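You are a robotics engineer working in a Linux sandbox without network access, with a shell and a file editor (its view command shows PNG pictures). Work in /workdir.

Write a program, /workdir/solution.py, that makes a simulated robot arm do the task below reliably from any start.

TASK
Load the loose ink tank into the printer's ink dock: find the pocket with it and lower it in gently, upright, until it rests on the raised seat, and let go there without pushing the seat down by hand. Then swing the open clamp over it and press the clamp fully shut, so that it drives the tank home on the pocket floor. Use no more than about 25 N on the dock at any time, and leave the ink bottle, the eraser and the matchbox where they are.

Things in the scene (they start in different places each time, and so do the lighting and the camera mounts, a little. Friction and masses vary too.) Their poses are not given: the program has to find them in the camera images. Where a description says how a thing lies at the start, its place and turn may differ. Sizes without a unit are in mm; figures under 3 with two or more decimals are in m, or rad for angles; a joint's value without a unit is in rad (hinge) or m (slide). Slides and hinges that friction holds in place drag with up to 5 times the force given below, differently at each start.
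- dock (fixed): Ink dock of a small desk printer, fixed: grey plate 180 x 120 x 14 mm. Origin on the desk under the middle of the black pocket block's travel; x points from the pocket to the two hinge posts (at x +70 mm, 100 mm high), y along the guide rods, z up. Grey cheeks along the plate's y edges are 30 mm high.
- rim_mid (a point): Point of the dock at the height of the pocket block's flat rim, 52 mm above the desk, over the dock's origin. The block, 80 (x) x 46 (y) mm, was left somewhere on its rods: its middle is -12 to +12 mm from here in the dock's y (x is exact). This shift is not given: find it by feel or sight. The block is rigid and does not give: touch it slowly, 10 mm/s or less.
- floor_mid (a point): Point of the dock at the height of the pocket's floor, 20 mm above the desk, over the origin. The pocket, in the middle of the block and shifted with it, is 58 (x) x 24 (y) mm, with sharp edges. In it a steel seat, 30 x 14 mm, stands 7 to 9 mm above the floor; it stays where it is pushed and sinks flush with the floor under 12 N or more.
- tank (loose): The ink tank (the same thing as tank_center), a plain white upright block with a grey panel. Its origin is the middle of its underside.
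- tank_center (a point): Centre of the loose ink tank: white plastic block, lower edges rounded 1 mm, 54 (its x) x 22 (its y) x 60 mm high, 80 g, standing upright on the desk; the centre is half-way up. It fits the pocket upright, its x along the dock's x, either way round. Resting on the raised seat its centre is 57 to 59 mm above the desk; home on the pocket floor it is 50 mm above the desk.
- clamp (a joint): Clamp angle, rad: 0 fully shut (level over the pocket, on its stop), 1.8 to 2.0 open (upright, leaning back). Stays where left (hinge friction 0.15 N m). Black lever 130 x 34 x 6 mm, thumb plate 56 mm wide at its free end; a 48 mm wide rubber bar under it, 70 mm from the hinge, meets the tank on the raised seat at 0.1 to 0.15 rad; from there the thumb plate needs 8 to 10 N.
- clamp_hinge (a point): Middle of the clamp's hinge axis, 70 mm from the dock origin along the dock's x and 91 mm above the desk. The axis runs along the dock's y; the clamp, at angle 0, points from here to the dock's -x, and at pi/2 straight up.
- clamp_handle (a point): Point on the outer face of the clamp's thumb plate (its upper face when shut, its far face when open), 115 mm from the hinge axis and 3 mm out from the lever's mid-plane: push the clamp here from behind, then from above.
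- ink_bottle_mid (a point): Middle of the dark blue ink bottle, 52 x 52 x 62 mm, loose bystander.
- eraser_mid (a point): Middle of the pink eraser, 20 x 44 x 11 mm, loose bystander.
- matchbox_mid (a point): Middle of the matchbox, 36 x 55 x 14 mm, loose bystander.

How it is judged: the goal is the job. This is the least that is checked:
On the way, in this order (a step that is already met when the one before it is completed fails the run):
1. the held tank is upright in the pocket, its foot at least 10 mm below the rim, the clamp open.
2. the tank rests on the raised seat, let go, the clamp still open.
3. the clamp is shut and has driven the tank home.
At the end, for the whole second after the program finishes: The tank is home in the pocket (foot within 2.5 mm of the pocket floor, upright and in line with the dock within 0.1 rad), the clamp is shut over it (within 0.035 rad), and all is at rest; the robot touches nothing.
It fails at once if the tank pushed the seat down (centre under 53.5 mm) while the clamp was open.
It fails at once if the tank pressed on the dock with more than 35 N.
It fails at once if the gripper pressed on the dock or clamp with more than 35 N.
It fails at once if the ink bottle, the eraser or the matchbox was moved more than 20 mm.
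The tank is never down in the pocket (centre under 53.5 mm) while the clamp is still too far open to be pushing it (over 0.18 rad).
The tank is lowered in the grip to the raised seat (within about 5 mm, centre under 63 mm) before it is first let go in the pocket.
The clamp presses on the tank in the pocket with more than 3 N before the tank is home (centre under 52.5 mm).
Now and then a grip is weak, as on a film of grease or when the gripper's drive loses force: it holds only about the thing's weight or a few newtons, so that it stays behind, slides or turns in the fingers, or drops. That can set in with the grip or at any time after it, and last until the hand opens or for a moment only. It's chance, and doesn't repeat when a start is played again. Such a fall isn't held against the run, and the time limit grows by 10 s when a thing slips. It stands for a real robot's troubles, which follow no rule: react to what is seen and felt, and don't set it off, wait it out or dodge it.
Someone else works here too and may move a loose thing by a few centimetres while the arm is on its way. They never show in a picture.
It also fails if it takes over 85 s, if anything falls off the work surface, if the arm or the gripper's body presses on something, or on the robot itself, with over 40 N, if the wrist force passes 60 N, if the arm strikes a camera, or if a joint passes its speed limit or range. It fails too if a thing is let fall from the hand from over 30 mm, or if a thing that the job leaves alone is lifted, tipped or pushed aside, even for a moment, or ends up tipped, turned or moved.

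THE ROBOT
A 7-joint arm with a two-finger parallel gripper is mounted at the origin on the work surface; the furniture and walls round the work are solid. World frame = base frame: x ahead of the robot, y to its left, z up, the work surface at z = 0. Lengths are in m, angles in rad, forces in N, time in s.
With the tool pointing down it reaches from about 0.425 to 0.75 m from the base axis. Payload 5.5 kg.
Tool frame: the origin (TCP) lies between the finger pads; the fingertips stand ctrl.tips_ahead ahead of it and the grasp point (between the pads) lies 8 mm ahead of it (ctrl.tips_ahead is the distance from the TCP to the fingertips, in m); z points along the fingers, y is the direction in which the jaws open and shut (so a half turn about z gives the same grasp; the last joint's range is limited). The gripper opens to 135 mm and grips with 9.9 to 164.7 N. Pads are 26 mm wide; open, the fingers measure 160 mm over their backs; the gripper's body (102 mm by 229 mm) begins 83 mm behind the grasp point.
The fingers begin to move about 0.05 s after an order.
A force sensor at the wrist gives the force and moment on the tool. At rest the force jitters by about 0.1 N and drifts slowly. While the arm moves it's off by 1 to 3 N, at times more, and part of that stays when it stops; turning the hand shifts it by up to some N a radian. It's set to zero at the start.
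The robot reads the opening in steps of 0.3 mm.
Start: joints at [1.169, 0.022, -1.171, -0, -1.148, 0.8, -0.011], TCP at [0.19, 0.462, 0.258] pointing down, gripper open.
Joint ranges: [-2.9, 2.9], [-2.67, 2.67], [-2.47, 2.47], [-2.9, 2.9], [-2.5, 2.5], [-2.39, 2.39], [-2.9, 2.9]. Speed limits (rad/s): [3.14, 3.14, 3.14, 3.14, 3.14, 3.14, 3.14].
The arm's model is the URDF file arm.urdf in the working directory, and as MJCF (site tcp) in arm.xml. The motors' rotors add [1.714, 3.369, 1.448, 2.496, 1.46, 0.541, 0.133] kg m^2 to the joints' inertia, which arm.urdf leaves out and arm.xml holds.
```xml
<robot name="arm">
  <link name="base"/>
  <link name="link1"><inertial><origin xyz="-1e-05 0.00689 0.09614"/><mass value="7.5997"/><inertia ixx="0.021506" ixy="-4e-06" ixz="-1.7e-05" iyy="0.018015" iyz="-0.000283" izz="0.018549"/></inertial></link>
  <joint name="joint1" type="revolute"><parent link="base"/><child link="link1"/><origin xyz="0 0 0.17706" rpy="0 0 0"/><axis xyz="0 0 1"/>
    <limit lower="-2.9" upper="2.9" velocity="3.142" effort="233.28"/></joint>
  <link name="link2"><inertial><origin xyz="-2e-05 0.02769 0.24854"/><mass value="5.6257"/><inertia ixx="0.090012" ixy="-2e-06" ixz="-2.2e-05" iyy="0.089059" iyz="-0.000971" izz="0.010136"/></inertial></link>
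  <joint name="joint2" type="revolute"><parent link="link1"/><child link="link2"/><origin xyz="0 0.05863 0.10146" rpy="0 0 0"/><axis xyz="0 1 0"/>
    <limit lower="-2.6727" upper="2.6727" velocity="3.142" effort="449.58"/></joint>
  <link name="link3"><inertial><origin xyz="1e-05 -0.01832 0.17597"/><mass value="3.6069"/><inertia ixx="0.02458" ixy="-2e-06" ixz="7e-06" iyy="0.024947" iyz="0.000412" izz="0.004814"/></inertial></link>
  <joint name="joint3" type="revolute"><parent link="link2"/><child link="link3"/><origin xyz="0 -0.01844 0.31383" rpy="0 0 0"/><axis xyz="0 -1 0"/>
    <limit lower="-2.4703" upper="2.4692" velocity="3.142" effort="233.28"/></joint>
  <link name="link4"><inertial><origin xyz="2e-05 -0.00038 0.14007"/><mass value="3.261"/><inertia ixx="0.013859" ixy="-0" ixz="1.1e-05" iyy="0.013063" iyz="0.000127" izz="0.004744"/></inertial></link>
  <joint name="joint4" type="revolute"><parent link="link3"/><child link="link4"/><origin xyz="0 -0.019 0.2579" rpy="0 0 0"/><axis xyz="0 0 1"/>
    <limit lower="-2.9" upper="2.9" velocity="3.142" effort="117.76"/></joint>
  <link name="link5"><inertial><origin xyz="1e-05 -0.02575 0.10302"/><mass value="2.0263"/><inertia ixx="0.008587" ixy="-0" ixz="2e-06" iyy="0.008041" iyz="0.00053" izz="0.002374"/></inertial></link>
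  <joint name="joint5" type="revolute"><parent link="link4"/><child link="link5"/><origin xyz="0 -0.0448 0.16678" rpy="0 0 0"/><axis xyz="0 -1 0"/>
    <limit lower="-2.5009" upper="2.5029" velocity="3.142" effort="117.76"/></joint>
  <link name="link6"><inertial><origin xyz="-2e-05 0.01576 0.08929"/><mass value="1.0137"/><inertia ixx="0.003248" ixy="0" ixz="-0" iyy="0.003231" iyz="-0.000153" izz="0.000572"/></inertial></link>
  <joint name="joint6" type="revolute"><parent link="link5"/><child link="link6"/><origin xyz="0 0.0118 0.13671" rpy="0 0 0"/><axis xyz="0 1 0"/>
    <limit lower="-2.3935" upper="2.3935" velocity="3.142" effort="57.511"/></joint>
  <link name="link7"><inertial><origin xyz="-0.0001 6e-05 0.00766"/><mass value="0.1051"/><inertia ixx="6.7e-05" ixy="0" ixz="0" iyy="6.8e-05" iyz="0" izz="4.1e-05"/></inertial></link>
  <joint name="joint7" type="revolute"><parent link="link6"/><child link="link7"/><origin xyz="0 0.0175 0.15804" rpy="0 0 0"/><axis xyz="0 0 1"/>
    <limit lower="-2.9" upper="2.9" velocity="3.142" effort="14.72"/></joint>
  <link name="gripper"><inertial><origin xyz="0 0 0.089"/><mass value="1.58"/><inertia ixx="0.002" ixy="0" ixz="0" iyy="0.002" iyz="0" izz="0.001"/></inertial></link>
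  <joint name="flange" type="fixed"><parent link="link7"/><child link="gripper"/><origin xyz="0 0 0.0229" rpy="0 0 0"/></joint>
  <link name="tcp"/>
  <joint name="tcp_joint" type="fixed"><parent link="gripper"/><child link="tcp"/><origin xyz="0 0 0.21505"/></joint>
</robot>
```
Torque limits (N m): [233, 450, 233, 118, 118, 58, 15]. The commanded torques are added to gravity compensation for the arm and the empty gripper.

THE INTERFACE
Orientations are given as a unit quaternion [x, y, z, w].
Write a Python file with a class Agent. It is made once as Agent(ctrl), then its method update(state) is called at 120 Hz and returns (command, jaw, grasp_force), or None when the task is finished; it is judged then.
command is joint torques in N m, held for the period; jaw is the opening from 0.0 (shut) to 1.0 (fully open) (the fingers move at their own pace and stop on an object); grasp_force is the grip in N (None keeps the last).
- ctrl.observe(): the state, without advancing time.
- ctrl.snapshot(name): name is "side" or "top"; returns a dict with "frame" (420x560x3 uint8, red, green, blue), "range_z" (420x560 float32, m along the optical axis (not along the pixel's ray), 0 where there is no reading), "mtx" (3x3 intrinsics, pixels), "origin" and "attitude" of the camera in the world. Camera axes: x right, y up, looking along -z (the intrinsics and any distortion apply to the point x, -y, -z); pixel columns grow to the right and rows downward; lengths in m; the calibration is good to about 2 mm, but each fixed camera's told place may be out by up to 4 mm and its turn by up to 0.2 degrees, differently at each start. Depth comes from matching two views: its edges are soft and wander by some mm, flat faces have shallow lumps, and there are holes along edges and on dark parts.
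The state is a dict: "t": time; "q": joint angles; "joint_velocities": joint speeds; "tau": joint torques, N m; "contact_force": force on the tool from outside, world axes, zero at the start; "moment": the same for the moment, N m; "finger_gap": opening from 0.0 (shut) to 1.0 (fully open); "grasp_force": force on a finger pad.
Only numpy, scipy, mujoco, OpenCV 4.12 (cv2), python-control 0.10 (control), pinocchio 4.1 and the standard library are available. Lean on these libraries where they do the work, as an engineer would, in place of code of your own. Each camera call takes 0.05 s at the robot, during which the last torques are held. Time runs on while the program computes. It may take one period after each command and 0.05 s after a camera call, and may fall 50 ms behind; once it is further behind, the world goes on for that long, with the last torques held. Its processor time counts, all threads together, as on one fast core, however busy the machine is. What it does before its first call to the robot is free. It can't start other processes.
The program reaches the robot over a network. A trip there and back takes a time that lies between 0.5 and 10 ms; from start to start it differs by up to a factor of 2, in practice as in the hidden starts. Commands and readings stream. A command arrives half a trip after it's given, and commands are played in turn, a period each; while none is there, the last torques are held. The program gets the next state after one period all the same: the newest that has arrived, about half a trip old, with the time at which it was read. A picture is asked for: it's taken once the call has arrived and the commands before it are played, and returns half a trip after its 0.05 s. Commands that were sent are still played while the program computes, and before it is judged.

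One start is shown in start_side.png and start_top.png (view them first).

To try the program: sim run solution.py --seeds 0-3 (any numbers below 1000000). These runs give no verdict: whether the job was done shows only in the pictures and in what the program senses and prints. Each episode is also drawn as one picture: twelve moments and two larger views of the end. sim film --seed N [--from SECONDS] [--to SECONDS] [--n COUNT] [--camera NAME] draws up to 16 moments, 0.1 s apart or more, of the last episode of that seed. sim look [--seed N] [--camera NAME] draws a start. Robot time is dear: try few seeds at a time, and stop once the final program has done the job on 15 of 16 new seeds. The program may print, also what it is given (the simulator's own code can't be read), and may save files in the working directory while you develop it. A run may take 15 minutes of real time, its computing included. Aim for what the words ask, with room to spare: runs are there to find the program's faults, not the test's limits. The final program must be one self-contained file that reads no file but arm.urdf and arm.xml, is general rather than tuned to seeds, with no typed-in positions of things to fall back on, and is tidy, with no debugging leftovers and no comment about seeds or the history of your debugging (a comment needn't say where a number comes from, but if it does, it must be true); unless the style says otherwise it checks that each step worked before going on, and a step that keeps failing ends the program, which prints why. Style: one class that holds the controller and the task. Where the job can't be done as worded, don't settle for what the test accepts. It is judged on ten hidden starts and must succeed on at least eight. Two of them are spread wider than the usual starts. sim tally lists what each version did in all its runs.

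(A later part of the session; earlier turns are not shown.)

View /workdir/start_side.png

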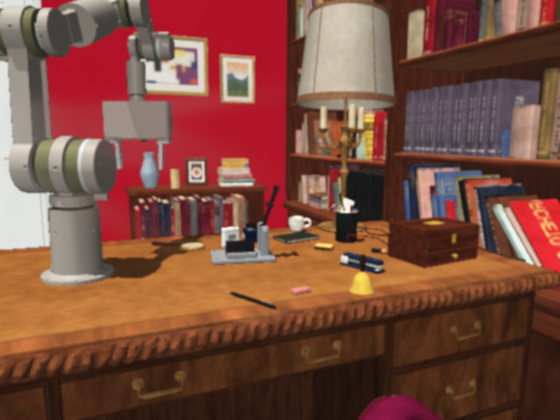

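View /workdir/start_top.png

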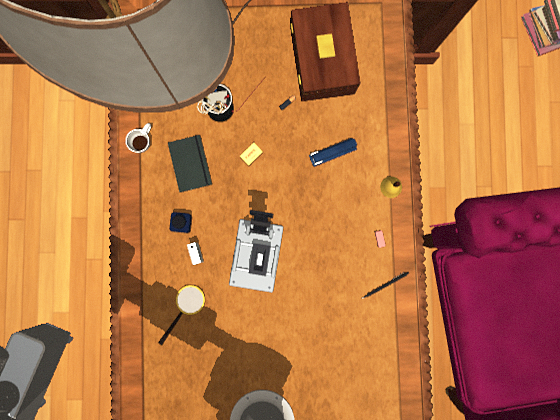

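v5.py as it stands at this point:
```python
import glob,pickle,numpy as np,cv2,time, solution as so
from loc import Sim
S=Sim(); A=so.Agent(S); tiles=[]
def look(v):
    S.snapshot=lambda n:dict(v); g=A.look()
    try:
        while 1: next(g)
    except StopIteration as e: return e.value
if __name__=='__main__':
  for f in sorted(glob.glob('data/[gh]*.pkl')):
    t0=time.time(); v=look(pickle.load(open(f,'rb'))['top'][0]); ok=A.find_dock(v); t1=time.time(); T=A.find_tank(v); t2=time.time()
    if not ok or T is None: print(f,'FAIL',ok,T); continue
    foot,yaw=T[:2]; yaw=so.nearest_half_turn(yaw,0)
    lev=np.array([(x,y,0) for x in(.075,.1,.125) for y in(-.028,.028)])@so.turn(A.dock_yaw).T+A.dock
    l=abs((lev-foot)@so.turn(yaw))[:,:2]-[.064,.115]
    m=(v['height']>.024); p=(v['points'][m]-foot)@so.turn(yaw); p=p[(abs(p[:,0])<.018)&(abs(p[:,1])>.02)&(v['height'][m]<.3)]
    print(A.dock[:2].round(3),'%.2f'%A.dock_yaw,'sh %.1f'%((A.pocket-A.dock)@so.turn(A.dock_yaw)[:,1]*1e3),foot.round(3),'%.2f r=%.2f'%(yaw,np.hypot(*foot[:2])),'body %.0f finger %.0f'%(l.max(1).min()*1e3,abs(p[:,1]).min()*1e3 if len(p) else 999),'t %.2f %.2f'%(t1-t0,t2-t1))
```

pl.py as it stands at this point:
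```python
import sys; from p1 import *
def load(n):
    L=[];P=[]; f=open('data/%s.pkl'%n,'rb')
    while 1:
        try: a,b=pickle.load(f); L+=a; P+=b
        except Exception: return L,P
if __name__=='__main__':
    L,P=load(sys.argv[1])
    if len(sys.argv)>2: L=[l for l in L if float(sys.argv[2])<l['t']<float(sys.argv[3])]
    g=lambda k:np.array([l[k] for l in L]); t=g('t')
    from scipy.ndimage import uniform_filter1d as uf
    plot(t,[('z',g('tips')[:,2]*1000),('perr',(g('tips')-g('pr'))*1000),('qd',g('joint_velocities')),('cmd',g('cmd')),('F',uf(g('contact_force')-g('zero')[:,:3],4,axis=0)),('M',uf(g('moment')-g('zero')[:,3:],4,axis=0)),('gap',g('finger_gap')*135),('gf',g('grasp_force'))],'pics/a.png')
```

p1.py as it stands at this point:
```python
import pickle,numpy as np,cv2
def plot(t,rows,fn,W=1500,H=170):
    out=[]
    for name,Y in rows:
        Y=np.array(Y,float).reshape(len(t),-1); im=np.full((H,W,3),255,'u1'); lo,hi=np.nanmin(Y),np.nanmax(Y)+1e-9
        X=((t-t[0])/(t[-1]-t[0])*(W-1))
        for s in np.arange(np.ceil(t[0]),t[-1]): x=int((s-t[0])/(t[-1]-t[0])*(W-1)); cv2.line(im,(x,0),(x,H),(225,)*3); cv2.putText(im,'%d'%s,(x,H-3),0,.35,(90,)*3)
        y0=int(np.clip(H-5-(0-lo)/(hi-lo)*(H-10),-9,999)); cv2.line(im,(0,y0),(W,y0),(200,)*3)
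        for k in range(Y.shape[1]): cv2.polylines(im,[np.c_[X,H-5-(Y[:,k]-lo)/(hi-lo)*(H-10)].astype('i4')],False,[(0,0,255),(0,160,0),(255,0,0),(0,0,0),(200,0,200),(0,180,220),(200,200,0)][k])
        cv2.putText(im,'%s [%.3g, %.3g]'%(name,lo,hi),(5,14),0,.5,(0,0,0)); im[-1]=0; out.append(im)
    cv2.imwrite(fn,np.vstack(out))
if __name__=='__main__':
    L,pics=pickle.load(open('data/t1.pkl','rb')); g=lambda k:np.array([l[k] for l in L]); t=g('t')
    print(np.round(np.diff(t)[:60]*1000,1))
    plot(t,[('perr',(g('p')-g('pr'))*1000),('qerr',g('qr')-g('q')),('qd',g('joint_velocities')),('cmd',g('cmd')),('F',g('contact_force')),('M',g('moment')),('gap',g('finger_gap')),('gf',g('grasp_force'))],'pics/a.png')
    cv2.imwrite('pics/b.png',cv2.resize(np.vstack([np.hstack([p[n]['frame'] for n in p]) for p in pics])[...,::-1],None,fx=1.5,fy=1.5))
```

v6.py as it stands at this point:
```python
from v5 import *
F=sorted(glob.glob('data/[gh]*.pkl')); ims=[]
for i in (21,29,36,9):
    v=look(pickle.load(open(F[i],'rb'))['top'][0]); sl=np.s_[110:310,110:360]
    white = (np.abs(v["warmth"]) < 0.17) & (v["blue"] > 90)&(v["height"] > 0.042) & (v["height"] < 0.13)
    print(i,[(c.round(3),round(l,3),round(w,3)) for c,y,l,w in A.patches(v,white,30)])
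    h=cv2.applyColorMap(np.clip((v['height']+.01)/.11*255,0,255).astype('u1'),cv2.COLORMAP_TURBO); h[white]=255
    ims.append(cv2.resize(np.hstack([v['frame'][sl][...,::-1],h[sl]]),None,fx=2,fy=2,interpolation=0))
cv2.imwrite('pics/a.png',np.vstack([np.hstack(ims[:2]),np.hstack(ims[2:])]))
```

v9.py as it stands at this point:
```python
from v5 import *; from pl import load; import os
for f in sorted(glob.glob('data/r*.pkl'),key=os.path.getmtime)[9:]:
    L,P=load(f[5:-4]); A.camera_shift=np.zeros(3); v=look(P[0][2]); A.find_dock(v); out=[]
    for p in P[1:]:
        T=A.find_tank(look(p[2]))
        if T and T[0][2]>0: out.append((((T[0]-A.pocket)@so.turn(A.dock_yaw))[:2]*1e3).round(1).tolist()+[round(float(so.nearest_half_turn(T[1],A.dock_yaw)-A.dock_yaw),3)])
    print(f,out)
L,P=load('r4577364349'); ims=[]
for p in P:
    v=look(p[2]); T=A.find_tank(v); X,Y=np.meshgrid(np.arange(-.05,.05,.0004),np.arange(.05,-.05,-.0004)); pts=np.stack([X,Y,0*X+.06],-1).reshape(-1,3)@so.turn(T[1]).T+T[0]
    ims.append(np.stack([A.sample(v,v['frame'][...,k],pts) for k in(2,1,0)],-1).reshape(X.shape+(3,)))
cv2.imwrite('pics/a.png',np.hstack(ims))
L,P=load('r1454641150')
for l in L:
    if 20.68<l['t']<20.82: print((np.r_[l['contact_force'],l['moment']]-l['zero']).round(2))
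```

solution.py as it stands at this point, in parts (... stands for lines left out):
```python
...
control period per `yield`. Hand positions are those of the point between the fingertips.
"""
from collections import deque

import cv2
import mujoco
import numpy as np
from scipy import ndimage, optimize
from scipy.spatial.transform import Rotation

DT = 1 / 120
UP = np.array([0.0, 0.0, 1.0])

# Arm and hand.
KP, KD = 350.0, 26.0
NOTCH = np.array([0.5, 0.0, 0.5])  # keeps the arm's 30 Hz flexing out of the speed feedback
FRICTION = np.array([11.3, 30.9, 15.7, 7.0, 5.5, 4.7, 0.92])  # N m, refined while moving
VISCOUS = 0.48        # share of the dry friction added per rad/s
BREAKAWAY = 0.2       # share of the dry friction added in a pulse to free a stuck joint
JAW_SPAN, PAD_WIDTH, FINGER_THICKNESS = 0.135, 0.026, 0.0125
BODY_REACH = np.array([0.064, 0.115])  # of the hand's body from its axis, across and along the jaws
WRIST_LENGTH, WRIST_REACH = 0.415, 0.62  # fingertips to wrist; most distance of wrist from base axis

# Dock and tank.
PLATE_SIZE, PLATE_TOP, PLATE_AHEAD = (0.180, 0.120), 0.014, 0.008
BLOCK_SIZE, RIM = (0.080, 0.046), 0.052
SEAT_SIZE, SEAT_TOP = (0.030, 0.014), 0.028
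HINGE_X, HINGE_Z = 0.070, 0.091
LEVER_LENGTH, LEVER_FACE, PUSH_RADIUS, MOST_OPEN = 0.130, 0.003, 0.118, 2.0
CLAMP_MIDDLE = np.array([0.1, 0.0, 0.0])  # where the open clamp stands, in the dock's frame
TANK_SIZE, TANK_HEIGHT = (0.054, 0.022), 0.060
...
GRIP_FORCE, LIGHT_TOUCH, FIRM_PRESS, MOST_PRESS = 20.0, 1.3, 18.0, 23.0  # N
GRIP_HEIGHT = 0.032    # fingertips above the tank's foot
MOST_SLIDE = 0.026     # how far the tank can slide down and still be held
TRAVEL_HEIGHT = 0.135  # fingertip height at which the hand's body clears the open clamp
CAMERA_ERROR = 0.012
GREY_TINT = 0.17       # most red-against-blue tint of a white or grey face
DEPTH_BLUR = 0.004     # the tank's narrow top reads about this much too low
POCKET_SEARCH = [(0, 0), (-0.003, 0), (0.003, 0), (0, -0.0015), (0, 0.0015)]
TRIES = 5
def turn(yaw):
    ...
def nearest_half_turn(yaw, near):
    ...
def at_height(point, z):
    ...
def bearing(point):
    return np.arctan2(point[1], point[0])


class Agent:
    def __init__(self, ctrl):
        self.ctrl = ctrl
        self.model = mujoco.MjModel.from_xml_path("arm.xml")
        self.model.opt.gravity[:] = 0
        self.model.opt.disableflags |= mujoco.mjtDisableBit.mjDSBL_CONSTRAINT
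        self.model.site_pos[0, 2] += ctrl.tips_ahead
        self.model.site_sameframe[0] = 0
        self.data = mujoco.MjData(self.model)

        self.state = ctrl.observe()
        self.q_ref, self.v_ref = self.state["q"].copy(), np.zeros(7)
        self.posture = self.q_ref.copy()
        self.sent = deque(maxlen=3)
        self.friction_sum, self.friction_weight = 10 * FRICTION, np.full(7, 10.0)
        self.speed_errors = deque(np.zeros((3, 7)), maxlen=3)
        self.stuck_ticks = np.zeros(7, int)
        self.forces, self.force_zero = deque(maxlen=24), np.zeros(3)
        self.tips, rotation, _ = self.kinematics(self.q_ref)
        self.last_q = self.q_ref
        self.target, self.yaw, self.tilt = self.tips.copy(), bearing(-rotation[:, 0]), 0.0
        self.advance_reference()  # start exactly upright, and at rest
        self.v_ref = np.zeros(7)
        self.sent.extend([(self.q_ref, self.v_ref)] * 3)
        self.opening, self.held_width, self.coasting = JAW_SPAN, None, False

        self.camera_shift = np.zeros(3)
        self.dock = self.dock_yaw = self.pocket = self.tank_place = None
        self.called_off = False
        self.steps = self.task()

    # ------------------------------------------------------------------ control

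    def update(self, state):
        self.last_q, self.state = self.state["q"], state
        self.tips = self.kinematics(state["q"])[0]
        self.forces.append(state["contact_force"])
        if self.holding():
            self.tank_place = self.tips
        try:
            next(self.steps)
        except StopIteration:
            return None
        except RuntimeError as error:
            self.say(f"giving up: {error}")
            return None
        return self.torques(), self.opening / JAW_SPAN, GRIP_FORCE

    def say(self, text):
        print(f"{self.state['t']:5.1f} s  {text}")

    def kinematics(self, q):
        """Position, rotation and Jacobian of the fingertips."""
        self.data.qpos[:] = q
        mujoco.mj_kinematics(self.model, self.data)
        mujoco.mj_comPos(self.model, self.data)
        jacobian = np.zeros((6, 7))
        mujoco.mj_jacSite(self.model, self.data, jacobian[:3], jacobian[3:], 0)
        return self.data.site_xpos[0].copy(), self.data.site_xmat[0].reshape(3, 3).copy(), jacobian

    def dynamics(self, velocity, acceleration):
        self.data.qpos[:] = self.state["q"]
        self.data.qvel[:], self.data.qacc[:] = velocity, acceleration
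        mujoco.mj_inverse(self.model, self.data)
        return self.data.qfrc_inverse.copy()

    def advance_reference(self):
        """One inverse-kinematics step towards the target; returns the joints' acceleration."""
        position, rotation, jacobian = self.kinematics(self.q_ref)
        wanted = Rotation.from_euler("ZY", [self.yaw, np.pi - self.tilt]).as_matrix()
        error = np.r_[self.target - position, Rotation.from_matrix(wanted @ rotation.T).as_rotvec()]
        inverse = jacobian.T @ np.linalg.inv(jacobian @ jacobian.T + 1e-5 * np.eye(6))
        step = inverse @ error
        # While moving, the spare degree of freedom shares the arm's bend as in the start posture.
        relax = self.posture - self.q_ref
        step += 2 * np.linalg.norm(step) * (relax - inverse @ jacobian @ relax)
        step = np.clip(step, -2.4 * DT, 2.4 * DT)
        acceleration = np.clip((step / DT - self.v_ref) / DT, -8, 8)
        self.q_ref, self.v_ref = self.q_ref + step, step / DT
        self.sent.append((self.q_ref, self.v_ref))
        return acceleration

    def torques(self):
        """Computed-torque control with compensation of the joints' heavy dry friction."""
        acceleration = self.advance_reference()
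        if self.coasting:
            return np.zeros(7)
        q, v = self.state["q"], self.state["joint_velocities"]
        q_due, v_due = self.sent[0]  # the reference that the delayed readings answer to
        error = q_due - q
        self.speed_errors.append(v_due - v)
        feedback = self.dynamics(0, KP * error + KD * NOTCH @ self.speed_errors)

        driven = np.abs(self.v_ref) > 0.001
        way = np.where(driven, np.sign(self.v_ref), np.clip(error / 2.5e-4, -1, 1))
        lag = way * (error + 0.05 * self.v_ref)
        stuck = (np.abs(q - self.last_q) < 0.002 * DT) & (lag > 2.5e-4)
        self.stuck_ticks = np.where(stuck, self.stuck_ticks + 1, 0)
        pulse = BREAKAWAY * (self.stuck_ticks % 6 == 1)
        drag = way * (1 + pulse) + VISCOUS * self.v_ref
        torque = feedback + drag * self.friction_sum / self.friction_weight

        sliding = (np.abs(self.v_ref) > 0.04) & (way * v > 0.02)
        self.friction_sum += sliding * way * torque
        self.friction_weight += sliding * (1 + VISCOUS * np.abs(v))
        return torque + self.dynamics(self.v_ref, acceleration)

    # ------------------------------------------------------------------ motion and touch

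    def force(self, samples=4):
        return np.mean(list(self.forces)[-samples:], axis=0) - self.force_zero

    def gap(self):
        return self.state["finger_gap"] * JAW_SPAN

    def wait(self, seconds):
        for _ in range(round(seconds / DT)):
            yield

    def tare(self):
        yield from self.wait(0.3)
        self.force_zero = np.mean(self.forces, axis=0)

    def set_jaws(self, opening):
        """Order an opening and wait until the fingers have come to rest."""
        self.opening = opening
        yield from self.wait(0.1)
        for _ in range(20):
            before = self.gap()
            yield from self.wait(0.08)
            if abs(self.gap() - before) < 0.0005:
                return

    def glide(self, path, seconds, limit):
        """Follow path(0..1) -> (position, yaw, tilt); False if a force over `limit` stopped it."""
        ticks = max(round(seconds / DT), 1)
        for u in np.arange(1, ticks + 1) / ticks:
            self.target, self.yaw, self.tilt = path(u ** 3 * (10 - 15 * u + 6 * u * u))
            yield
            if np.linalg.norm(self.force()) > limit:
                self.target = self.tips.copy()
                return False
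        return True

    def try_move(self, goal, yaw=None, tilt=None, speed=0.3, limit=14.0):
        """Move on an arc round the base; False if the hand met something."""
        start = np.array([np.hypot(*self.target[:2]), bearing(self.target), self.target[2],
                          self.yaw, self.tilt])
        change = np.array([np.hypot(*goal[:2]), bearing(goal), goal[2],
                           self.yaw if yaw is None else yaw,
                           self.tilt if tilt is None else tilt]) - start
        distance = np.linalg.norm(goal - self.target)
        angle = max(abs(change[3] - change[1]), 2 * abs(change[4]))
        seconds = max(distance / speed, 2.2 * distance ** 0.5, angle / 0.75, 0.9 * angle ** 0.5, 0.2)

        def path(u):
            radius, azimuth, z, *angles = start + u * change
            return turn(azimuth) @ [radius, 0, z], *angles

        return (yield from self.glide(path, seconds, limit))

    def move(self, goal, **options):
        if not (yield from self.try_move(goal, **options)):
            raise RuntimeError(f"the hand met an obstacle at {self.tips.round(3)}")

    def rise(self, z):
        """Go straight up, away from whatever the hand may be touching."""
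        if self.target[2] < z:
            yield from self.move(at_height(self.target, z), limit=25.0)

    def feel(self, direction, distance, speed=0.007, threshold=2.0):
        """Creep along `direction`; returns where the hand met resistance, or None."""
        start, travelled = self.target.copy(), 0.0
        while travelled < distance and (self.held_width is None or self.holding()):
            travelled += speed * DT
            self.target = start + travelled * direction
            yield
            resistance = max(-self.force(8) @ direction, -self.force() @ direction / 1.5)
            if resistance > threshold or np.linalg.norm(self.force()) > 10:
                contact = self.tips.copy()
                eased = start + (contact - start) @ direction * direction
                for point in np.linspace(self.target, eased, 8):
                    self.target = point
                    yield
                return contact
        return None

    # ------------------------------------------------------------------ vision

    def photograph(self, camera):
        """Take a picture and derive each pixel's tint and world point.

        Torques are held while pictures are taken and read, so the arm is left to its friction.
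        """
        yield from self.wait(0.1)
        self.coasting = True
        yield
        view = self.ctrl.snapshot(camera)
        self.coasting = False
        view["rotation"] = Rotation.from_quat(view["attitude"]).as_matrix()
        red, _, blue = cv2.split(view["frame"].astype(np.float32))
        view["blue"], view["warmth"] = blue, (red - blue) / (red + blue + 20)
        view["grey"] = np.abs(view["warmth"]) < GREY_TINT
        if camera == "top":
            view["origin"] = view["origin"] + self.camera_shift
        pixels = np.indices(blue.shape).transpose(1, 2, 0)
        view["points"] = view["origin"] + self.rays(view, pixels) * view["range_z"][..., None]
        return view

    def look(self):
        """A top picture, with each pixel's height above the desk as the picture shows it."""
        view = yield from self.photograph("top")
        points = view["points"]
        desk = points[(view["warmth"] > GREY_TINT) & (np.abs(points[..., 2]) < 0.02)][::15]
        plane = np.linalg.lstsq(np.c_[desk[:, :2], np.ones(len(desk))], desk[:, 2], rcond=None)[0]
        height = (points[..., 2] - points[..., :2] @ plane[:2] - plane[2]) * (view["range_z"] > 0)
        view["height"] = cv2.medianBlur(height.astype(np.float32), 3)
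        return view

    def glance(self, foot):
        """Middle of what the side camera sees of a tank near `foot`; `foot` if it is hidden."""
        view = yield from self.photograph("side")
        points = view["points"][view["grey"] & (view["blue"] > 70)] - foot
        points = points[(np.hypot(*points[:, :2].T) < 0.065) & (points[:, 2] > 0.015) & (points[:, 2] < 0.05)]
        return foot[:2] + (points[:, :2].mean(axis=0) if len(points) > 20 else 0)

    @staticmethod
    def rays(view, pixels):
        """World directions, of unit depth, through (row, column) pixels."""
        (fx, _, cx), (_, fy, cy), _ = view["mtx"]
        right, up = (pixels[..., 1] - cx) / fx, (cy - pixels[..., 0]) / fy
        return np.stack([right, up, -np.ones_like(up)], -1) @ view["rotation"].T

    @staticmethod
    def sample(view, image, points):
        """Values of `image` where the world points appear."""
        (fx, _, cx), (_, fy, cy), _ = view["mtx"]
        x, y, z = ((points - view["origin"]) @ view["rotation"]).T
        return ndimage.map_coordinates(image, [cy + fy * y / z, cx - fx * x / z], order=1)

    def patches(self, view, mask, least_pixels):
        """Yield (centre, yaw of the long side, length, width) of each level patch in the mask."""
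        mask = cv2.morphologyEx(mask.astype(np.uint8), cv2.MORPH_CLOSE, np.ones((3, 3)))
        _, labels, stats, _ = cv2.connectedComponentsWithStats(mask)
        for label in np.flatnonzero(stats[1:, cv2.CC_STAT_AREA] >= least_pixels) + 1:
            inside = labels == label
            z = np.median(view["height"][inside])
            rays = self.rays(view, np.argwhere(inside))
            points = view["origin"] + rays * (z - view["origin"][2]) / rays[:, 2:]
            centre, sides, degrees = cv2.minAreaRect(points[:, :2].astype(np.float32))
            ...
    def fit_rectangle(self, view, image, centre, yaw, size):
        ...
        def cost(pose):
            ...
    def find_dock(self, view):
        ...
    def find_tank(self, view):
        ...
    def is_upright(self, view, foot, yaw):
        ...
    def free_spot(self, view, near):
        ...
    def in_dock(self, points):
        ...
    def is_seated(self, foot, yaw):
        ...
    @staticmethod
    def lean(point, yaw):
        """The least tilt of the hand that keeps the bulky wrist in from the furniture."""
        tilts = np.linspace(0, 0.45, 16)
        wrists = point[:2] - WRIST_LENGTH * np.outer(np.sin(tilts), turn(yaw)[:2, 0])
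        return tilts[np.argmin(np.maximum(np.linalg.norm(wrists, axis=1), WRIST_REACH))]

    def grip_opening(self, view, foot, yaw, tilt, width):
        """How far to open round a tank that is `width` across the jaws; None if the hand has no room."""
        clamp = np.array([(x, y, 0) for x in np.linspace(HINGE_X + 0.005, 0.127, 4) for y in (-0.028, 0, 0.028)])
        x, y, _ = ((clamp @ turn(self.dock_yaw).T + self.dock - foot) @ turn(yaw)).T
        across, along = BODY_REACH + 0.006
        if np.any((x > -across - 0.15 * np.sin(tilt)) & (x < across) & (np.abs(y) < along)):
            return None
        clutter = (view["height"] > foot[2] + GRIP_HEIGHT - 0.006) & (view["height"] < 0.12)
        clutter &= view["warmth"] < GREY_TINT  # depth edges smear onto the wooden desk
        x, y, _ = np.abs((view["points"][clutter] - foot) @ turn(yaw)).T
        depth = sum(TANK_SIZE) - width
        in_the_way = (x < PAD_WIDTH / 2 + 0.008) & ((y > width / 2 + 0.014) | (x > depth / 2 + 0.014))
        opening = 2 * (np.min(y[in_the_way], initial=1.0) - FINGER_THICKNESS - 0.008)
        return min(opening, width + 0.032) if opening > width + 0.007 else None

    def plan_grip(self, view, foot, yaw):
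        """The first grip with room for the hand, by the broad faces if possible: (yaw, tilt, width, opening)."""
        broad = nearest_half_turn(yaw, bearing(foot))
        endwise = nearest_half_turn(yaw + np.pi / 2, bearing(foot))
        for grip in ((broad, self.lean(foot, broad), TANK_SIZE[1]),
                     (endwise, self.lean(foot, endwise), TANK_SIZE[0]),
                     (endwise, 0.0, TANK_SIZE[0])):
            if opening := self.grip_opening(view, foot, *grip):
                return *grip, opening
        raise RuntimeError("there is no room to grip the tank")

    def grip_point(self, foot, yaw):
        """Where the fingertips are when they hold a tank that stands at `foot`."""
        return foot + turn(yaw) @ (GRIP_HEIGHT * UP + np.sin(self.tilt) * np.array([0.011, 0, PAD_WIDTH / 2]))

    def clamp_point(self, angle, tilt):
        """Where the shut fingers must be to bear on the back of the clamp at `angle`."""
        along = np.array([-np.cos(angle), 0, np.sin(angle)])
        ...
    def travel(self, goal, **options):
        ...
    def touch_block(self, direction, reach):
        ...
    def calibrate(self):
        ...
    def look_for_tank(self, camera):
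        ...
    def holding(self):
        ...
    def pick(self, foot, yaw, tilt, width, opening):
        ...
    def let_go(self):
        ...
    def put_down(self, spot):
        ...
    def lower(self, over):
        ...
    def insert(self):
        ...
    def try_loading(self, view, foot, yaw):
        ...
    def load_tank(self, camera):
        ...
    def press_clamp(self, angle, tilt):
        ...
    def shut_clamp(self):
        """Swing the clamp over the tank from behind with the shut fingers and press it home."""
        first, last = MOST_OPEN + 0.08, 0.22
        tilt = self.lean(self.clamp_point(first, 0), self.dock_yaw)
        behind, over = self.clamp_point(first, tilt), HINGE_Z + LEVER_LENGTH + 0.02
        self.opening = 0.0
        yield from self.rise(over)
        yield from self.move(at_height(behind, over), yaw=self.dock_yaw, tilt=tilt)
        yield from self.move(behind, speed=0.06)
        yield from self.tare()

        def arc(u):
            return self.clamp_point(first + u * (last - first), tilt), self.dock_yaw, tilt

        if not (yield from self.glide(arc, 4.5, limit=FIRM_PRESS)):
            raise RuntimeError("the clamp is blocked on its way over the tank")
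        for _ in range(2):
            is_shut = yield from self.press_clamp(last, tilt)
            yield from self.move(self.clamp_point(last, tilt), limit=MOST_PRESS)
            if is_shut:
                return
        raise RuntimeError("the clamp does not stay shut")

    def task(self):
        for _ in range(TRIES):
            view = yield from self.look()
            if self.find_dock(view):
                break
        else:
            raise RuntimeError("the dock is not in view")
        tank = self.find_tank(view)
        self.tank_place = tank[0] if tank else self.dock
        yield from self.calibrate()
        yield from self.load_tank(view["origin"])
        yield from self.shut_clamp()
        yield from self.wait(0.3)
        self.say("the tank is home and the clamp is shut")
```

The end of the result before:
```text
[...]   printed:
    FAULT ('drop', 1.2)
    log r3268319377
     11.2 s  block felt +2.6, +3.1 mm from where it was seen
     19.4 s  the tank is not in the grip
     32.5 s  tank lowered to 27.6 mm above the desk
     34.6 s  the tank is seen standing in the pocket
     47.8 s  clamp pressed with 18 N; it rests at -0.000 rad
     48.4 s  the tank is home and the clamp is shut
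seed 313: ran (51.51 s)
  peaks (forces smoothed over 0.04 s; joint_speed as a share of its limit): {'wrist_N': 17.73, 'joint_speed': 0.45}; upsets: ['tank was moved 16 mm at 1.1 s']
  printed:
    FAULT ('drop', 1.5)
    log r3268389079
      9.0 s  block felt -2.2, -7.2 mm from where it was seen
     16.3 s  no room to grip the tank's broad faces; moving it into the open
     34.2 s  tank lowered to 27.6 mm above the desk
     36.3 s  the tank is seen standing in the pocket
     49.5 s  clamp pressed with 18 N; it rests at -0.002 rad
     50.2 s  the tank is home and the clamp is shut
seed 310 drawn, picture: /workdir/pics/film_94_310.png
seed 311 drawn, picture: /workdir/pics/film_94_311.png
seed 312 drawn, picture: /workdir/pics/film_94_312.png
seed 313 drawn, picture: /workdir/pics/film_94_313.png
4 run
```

```bash
cd /workdir; cat > v12.py <<'E'
from v5 import *; from pl import load
L,P=load('r3269920254'); A.find_dock(look(P[0][2])); v=look(P[1][2]); foot,yaw=A.find_tank(v); print(foot,yaw,A.dock,A.dock_yaw,A.in_dock(foot))
for y in (so.nearest_half_turn(yaw,so.bearing(foot)),so.nearest_half_turn(yaw+np.pi/2,so.bearing(foot))):
    clamp = np.array([(x, y_, 0) for x in (.075,.127) for y_ in (-0.028, 0.028)]); print(y,A.lean(foot,y),((clamp @ so.turn(A.dock_yaw).T + A.dock - foot) @ so.turn(y)).round(3))
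h=cv2.applyColorMap(np.clip((v['height']+.01)/.11*255,0,255).astype('u1'),cv2.COLORMAP_TURBO); sl=np.s_[90:290,130:380]
cv2.imwrite('pics/a.png',cv2.resize(np.hstack([v['frame'][sl][...,::-1],h[sl]]),None,fx=3,fy=3,interpolation=0))
E
python v12.py
```

View /workdir/pics/a.png

```text
[0.68999754 0.11889421 0.        ] 0.0803291886410261 [0.553776   0.00603195 0.        ] 0.12068166764202369 [0.14881814 0.09564183 0.        ]
0.08032918864102623 0.21000000000000002 [[-0.069 -0.127  0.   ]
 [-0.071 -0.071  0.   ]
 [-0.017 -0.124  0.   ]
 [-0.019 -0.068  0.   ]]
1.6511255154359223 0.15000000000000002 [[-0.127  0.069  0.   ]
 [-0.071  0.071  0.   ]
 [-0.124  0.017  0.   ]
 [-0.068  0.019  0.   ]]
```

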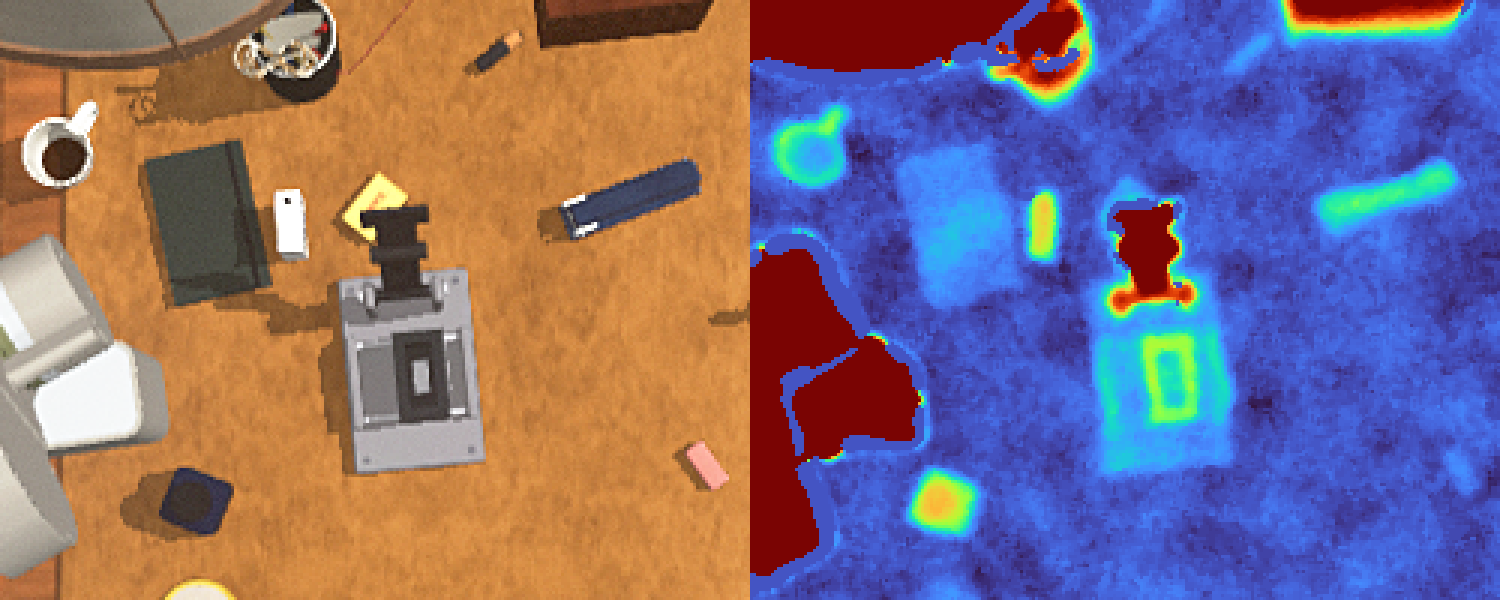

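```bash
cd /workdir; python - <<'E'
from v5 import *
L,pics=pickle.load(open('data/t1.pkl','rb')); A.camera_shift=so.turn(-.245)@[-.003,-.0018,0]; ims=[]
for p,tcp in zip(pics,([.45,.2,.2],[.4,-.3,.12])):
    v=look(p['top']); X,Y=np.meshgrid(np.arange(.1,-.1,-.0005),np.arange(.15,-.15,-.0005),indexing='ij'); pts=np.stack([X,Y,0*X+.2],-1).reshape(-1,3)+tcp
    im=np.stack([A.sample(v,v['frame'][...,k],pts) for k in(2,1,0)],-1).reshape(X.shape+(3,)).copy()
    cv2.rectangle(im,(70,200-76),(530,200+76),(0,0,255)); ims.append(im)
cv2.imwrite('pics/a.png',np.hstack(ims))
s=open('solution.py').read()
def rep(a,b):
    global s
    assert s.count(a)==1,(a,s.count(a)); s=s.replace(a,b)
rep('''BODY_REACH = np.array([0.064, 0.115])  # of the hand's body from its axis, across and along the jaws
WRIST_LENGTH, WRIST_REACH = 0.415, 0.62  # fingertips to wrist; most distance of wrist from base axis
''','''BODY_FRONT, BODY_BACK, BODY_SIDE = 0.064, 0.038, 0.115  # the hand's body, from its axis
WRIST_LENGTH = 0.415  # from the fingertips to joint 6
WRIST_RADIUS, WRIST_OVERHANG = 0.045, 0.135  # joint 6's housing, which juts out to the arm's right
TILTS = np.linspace(0, 0.45, 16)  # the hand may lean back about its jaw axis
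''')
a=s.index("    @staticmethod\n    def lean"); b=s.index("    def grip_opening")
s=s[:a]+'''    @staticmethod
    def wrist(tips, yaw, tilt):
        return tips + WRIST_LENGTH * turn(yaw) @ [-np.sin(tilt), 0, np.cos(tilt)]

    def crowding(self, tips, yaw, tilt):
        """By how much the bulky wrist comes too close to tall furniture or to full stretch."""
        wrist = self.wrist(tips, yaw, tilt)
        housing = np.linspace(wrist, wrist - WRIST_OVERHANG * turn(bearing(wrist))[:, 1], 6)
        room = self.furniture.query(housing)[0].min() - WRIST_RADIUS
        return max(0.05 - room, np.hypot(*wrist[:2]) - 0.7, 0)

'''+s[b:]
rep('''        across, along = BODY_REACH + 0.006
        if np.any((x > -across - 0.15 * np.sin(tilt)) & (x < across) & (np.abs(y) < along)):
''','''        back = BODY_BACK + (HINGE_Z + LEVER_LENGTH - GRIP_HEIGHT) * np.tan(tilt)
        if np.max([x - BODY_FRONT, -x - back, np.abs(y) - BODY_SIDE], axis=0).min() < 0.006:
''')
a=s.index("    def plan_grip"); b=s.index('        raise RuntimeError("there is no room to grip')
s=s[:a]+'''    def plan_grip(self, view, foot, yaw):
        """The roomiest grip, by the broad faces and upright if possible: (yaw, tilt, width, opening)."""
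        length, width = TANK_SIZE
        broad = nearest_half_turn(yaw, bearing(foot))
        grips = [(broad + quarter, tilt, length if quarter else width)
                 for quarter in (0, -np.pi / 2, np.pi / 2) for tilt in TILTS
                 if abs(broad + quarter - bearing(foot)) < 2.5]
        above = at_height(foot, TRAVEL_HEIGHT)
        grips.sort(key=lambda grip: self.crowding(above, *grip[:2]) + 0.01 * grip[1] + 0.03 * (grip[2] == length))
        for grip in grips:
            if opening := self.grip_opening(view, foot, *grip):
                return *grip, opening
'''+s[b:]
rep('''        tilt = self.lean(self.clamp_point(first, 0), self.dock_yaw)
        behind, over = self.clamp_point(first, tilt), HINGE_Z + LEVER_LENGTH + 0.02
''','''        over = HINGE_Z + LEVER_LENGTH + 0.02
        farthest = at_height(self.clamp_point(first, 0), over)
        tilt = min(TILTS, key=lambda tilt: self.crowding(farthest, self.dock_yaw, tilt))
        behind = self.clamp_point(first, tilt)
''')
rep("        tank = self.find_tank(view)\n        self.tank_place","""        tall = view["points"][view["height"] > 0.3][::8]
        self.furniture = spatial.KDTree(tall[np.hypot(*tall[:, :2].T) > 0.63])  # nearer points are the arm's own
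        tank = self.find_tank(view)
        self.tank_place""")
rep("import ndimage, optimize","import ndimage, optimize, spatial")
rep("self.pocket = self.tank_place = None","self.pocket = self.tank_place = self.furniture = None")
open('solution.py','w').write(s)
E
cat > v13.py <<'E'
from v5 import *; from pl import load
from scipy import spatial
V=[pickle.load(open(f,'rb'))['top'][0] for f in sorted(glob.glob('data/[gh]*.pkl'))]+[load(f[5:-4])[1][0][2] for f in sorted(glob.glob('data/r*.pkl'))]
for i,v in enumerate(V):
    v=look(v); assert A.find_dock(v); tall=v["points"][v["height"]>.3][::8]; F=tall[np.hypot(*tall[:,:2].T)>.63]; A.furniture=spatial.KDTree(F); foot,yaw=A.find_tank(v)
    t=time.time(); g=A.plan_grip(v,foot,yaw); t=time.time()-t
    far=so.at_height(A.clamp_point(2.08,0),.241); tl=min(so.TILTS,key=lambda t:A.crowding(far,A.dock_yaw,t))
    stray=((F[:,0]<.69)&(F[:,1]<.45)).sum()
    if g[1] or g[2]>.03 or tl or stray: print(i,foot.round(2),np.round(g,3),'crowd %.3f'%A.crowding(so.at_height(foot,.135),*g[:2]),'clamp',far.round(2),round(tl,2),'stray',stray,'t %.3f'%t)
print(len(V),spatial.KDTree(np.zeros((0,3))).query(np.ones((2,3)))[0])
E
python v13.py
```

View /workdir/pics/a.png

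```text
0 [0.49 0.24 0.  ] [0.346 0.    0.022 0.054] crowd 0.000 clamp [0.74 0.   0.24] 0.12 stray 0 t 0.005
9 [0.65 0.04 0.  ] [-1.858  0.     0.054  0.086] crowd 0.000 clamp [ 0.7  -0.1   0.24] 0.03 stray 0 t 0.007
11 [0.58 0.28 0.  ] [-0.341  0.06   0.022  0.054] crowd 0.000 clamp [ 0.62 -0.05  0.24] 0.0 stray 0 t 0.006
16 [0.54 0.19 0.  ] [0.06  0.    0.022 0.054] crowd 0.000 clamp [0.71 0.   0.24] 0.03 stray 0 t 0.006
17 [0.47 0.32 0.  ] [-0.53   0.     0.022  0.054] crowd 0.000 clamp [0.71 0.01 0.24] 0.03 stray 0 t 0.005
29 [0.61 0.03 0.  ] [-1.441  0.     0.054  0.086] crowd 0.000 clamp [ 0.62 -0.09  0.24] 0.0 stray 0 t 0.007
33 [0.43 0.19 0.  ] [-1.029  0.     0.022  0.054] crowd 0.000 clamp [ 0.73 -0.05  0.24] 0.09 stray 0 t 0.004
36 [0.64 0.32 0.  ] [-0.33   0.21   0.022  0.054] crowd 0.000 clamp [0.72 0.04 0.24] 0.06 stray 0 t 0.004
37 [0.67 0.08 0.  ] [-0.034  0.06   0.022  0.054] crowd 0.000 clamp [ 0.62 -0.22  0.24] 0.0 stray 0 t 0.004
39 [0.46 0.22 0.  ] [0.826 0.    0.022 0.054] crowd 0.000 clamp [ 0.71 -0.16  0.24] 0.09 stray 0 t 0.006
43 [0.64 0.26 0.  ] [0.23  0.12  0.022 0.054] crowd 0.000 clamp [ 0.68 -0.08  0.24] 0.0 stray 0 t 0.006
52 [0.41 0.32 0.  ] [-0.487  0.     0.022  0.054] crowd 0.000 clamp [ 0.71 -0.02  0.24] 0.03 stray 0 t 0.005
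53 [0.65 0.3  0.  ] [0.006 0.24  0.022 0.054] crowd 0.000 clamp [ 0.56 -0.12  0.24] 0.0 stray 0 t 0.006
55 [0.58 0.26 0.  ] [-0.214  0.03   0.022  0.054] crowd 0.000 clamp [ 0.57 -0.01  0.24] 0.0 stray 0 t 0.006
56 [0.54 0.05 0.  ] [-1.593  0.     0.054  0.086] crowd 0.000 clamp [ 0.59 -0.06  0.24] 0.0 stray 0 t 0.007
62 [0.65 0.3  0.  ] [0.006 0.24  0.022 0.054] crowd 0.000 clamp [ 0.56 -0.12  0.24] 0.0 stray 0 t 0.005
63 [0.65 0.04 0.  ] [-1.861  0.     0.054  0.086] crowd 0.000 clamp [ 0.7  -0.1   0.24] 0.03 stray 0 t 0.006
64 [0.55 0.22 0.  ] [-0.411  0.     0.022  0.054] crowd 0.000 clamp [ 0.73 -0.01  0.24] 0.09 stray 0 t 0.006
66 [0.53 0.05 0.  ] [-1.413  0.     0.054  0.086] crowd 0.000 clamp [ 0.67 -0.09  0.24] 0.0 stray 0 t 0.009
67 [0.69 0.12 0.  ] [1.667 0.12  0.054 0.086] crowd 0.023 clamp [0.7  0.02 0.24] 0.03 stray 0 t 0.007
68 [0.67 0.08 0.  ] [-0.034  0.06   0.022  0.054] crowd 0.000 clamp [ 0.62 -0.22  0.24] 0.0 stray 0 t 0.006
69 [0.47 0.21 0.  ] [0.448 0.    0.022 0.054] crowd 0.000 clamp [0.72 0.02 0.24] 0.06 stray 0 t 0.006
73 [0.65 0.28 0.  ] [0.196 0.18  0.022 0.054] crowd 0.000 clamp [0.65 0.01 0.24] 0.0 stray 0 t 0.005
75 [0.53 0.06 0.  ] [-1.303  0.     0.054  0.086] crowd 0.000 clamp [ 0.56 -0.1   0.24] 0.0 stray 0 t 0.007
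78 [0.57 0.13 0.  ] [0.171 0.    0.022 0.054] crowd 0.000 clamp [ 0.72 -0.04  0.24] 0.06 stray 0 t 0.006
81 [0.59 0.13 0.  ] [-1.754  0.     0.054  0.086] crowd 0.000 clamp [0.72 0.02 0.24] 0.06 stray 0 t 0.006
83 [0.49 0.24 0.  ] [0.346 0.    0.022 0.054] crowd 0.000 clamp [0.74 0.   0.24] 0.12 stray 0 t 0.006
86 [0.64 0.26 0.  ] [0.231 0.12  0.022 0.054] crowd 0.000 clamp [ 0.68 -0.08  0.24] 0.0 stray 0 t 0.006
87 [0.61 0.03 0.  ] [-1.441  0.     0.054  0.086] crowd 0.000 clamp [ 0.62 -0.09  0.24] 0.0 stray 0 t 0.007
88 [0.65 0.04 0.  ] [-1.861  0.     0.054  0.086] crowd 0.000 clamp [ 0.7  -0.1   0.24] 0.03 stray 0 t 0.007
89 [0.64 0.32 0.  ] [-0.33   0.21   0.022  0.054] crowd 0.000 clamp [0.72 0.04 0.24] 0.06 stray 0 t 0.005
90 [0.51 0.21 0.  ] [-0.007  0.     0.022  0.054] crowd 0.000 clamp [ 0.7  -0.12  0.24] 0.03 stray 0 t 0.005
92 [inf inf]
```

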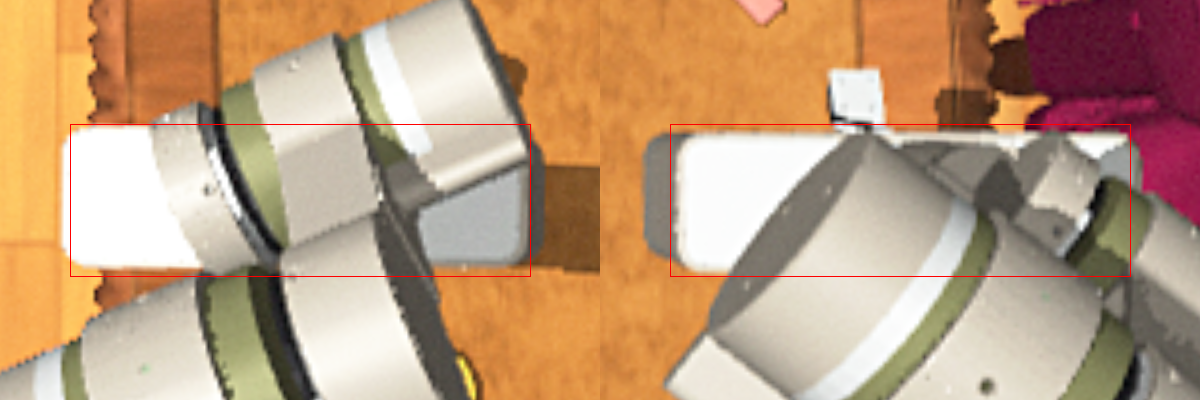

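```bash
cd /workdir; python - <<'E'
s=open('solution.py').read()
def rep(a,b):
    global s
    assert s.count(a)==1,(a,s.count(a)); s=s.replace(a,b)
rep("0.064, 0.038, 0.115","0.067, 0.035, 0.115")
rep("        back = BODY_BACK +","        front = BODY_FRONT - FINGER_LENGTH * np.sin(tilt)\n        back = BODY_BACK +")
rep("[x - BODY_FRONT,","[x - front,")
rep("JAW_SPAN, PAD_WIDTH, FINGER_THICKNESS = 0.135, 0.026, 0.0125","JAW_SPAN, PAD_WIDTH, FINGER_THICKNESS, FINGER_LENGTH = 0.135, 0.026, 0.0125, 0.094")
open('solution.py','w').write(s)
E
python v13.py | grep -e '^67' -e '^92'; python mkdev.py; sim run dev.py --seeds 311,124,208 | grep -v -e fric
```

```text
67 [0.69 0.12 0.  ] [1.667 0.12  0.054 0.086] crowd 0.023 clamp [0.7  0.02 0.24] 0.03 stray 0 t 0.005
92 [inf inf]
seed 311: ran (54.97 s, 0.05 s of it while the program computed)
  peaks (forces smoothed over 0.04 s; joint_speed as a share of its limit): {'wrist_N': 18.33, 'joint_speed': 0.48}
  printed:
    log r1662458158
      9.3 s  block felt -6.3, -0.9 mm from where it was seen
     17.8 s  no room to grip the tank's broad faces; moving it into the open
     37.7 s  tank lowered to 28.6 mm above the desk
     39.8 s  the tank is seen standing in the pocket
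     53.0 s  clamp pressed with 19 N; it rests at 0.000 rad
     53.7 s  the tank is home and the clamp is shut
seed 124: ran (41.76 s)
  peaks (forces smoothed over 0.04 s; joint_speed as a share of its limit): {'wrist_N': 18.21, 'joint_speed': 0.41}
  printed:
    log r1885894522
      9.4 s  block felt -5.5, -0.1 mm from where it was seen
     24.5 s  tank lowered to 28.9 mm above the desk
     26.6 s  the tank is seen standing in the pocket
     39.8 s  clamp pressed with 18 N; it rests at -0.001 rad
     40.5 s  the tank is home and the clamp is shut
seed 208: ran (29.04 s)
  peaks (forces smoothed over 0.04 s; joint_speed as a share of its limit): {'wrist_N': 18.34, 'joint_speed': 0.41}
  printed:
    log r1665205831
     10.0 s  block felt +0.1, -1.8 mm from where it was seen
     24.0 s  tank lowered to 28.6 mm above the desk
     26.1 s  the tank is seen standing in the pocket
     27.7 s  giving up: the hand met an obstacle at [0.706 0.043 0.241]
seed 124 drawn, picture: /workdir/pics/film_97_124.png
seed 208 drawn, picture: /workdir/pics/film_97_208.png
seed 311 drawn, picture: /workdir/pics/film_97_311.png
3 run
```

```bash
cd /workdir; python pl.py r1665205831 26 28; python - <<'E'
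from v5 import *; from pl import load
L,P=load('r1665205831'); v=look(P[0][2]); F=v['points'][v['height']>.3]; F=F[np.hypot(*F[:,:2].T)>.63]
for l in L[-40::5]:
    A.kinematics(l['q']); X=A.data.xpos; d=np.linalg.norm(F-X[6],axis=1); print(round(l['t'],2),l['tips'].round(3),l['contact_force'].round(1),'j6',X[6].round(3),d.min().round(3),F[d.argmin()].round(3),'j5',X[5].round(3),np.linalg.norm(F-X[5],axis=1).min().round(3))
E
```

View /workdir/pics/film_97_208.png

```text
27.42 [0.625 0.152 0.241] [-0.6  0.5 -0.2] j6 [0.617 0.134 0.656] 0.127 [0.741 0.163 0.654] j5 [0.506 0.096 0.727] 0.252
27.46 [0.638 0.137 0.241] [ 0.3  0.6 -1.9] j6 [0.629 0.119 0.656] 0.12 [0.741 0.159 0.639] j5 [0.515 0.084 0.725] 0.247
27.5 [0.651 0.122 0.241] [-0.2 -0.1 -1.3] j6 [0.639 0.104 0.656] 0.115 [0.746 0.147 0.645] j5 [0.524 0.072 0.723] 0.243
27.54 [0.663 0.107 0.241] [-0.2 -0.1 -1.6] j6 [0.649 0.089 0.656] 0.113 [0.75  0.136 0.637] j5 [0.532 0.059 0.72 ] 0.24
27.58 [0.674 0.092 0.241] [ 0.9 -0.9  0.1] j6 [0.659 0.074 0.656] 0.111 [0.756 0.124 0.639] j5 [0.539 0.047 0.718] 0.238
27.62 [0.685 0.077 0.241] [ 0.3 -1.5  0.2] j6 [0.667 0.06  0.656] 0.111 [0.756 0.124 0.639] j5 [0.546 0.035 0.715] 0.237
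27.67 [0.694 0.064 0.241] [ 0.6 -1.4 -1. ] j6 [0.675 0.046 0.656] 0.113 [0.759 0.119 0.636] j5 [0.552 0.024 0.713] 0.235
27.71 [0.701 0.052 0.241] [ 0.2 -1.6 -1. ] j6 [0.681 0.034 0.656] 0.117 [0.765 0.114 0.642] j5 [0.557 0.014 0.711] 0.235
```

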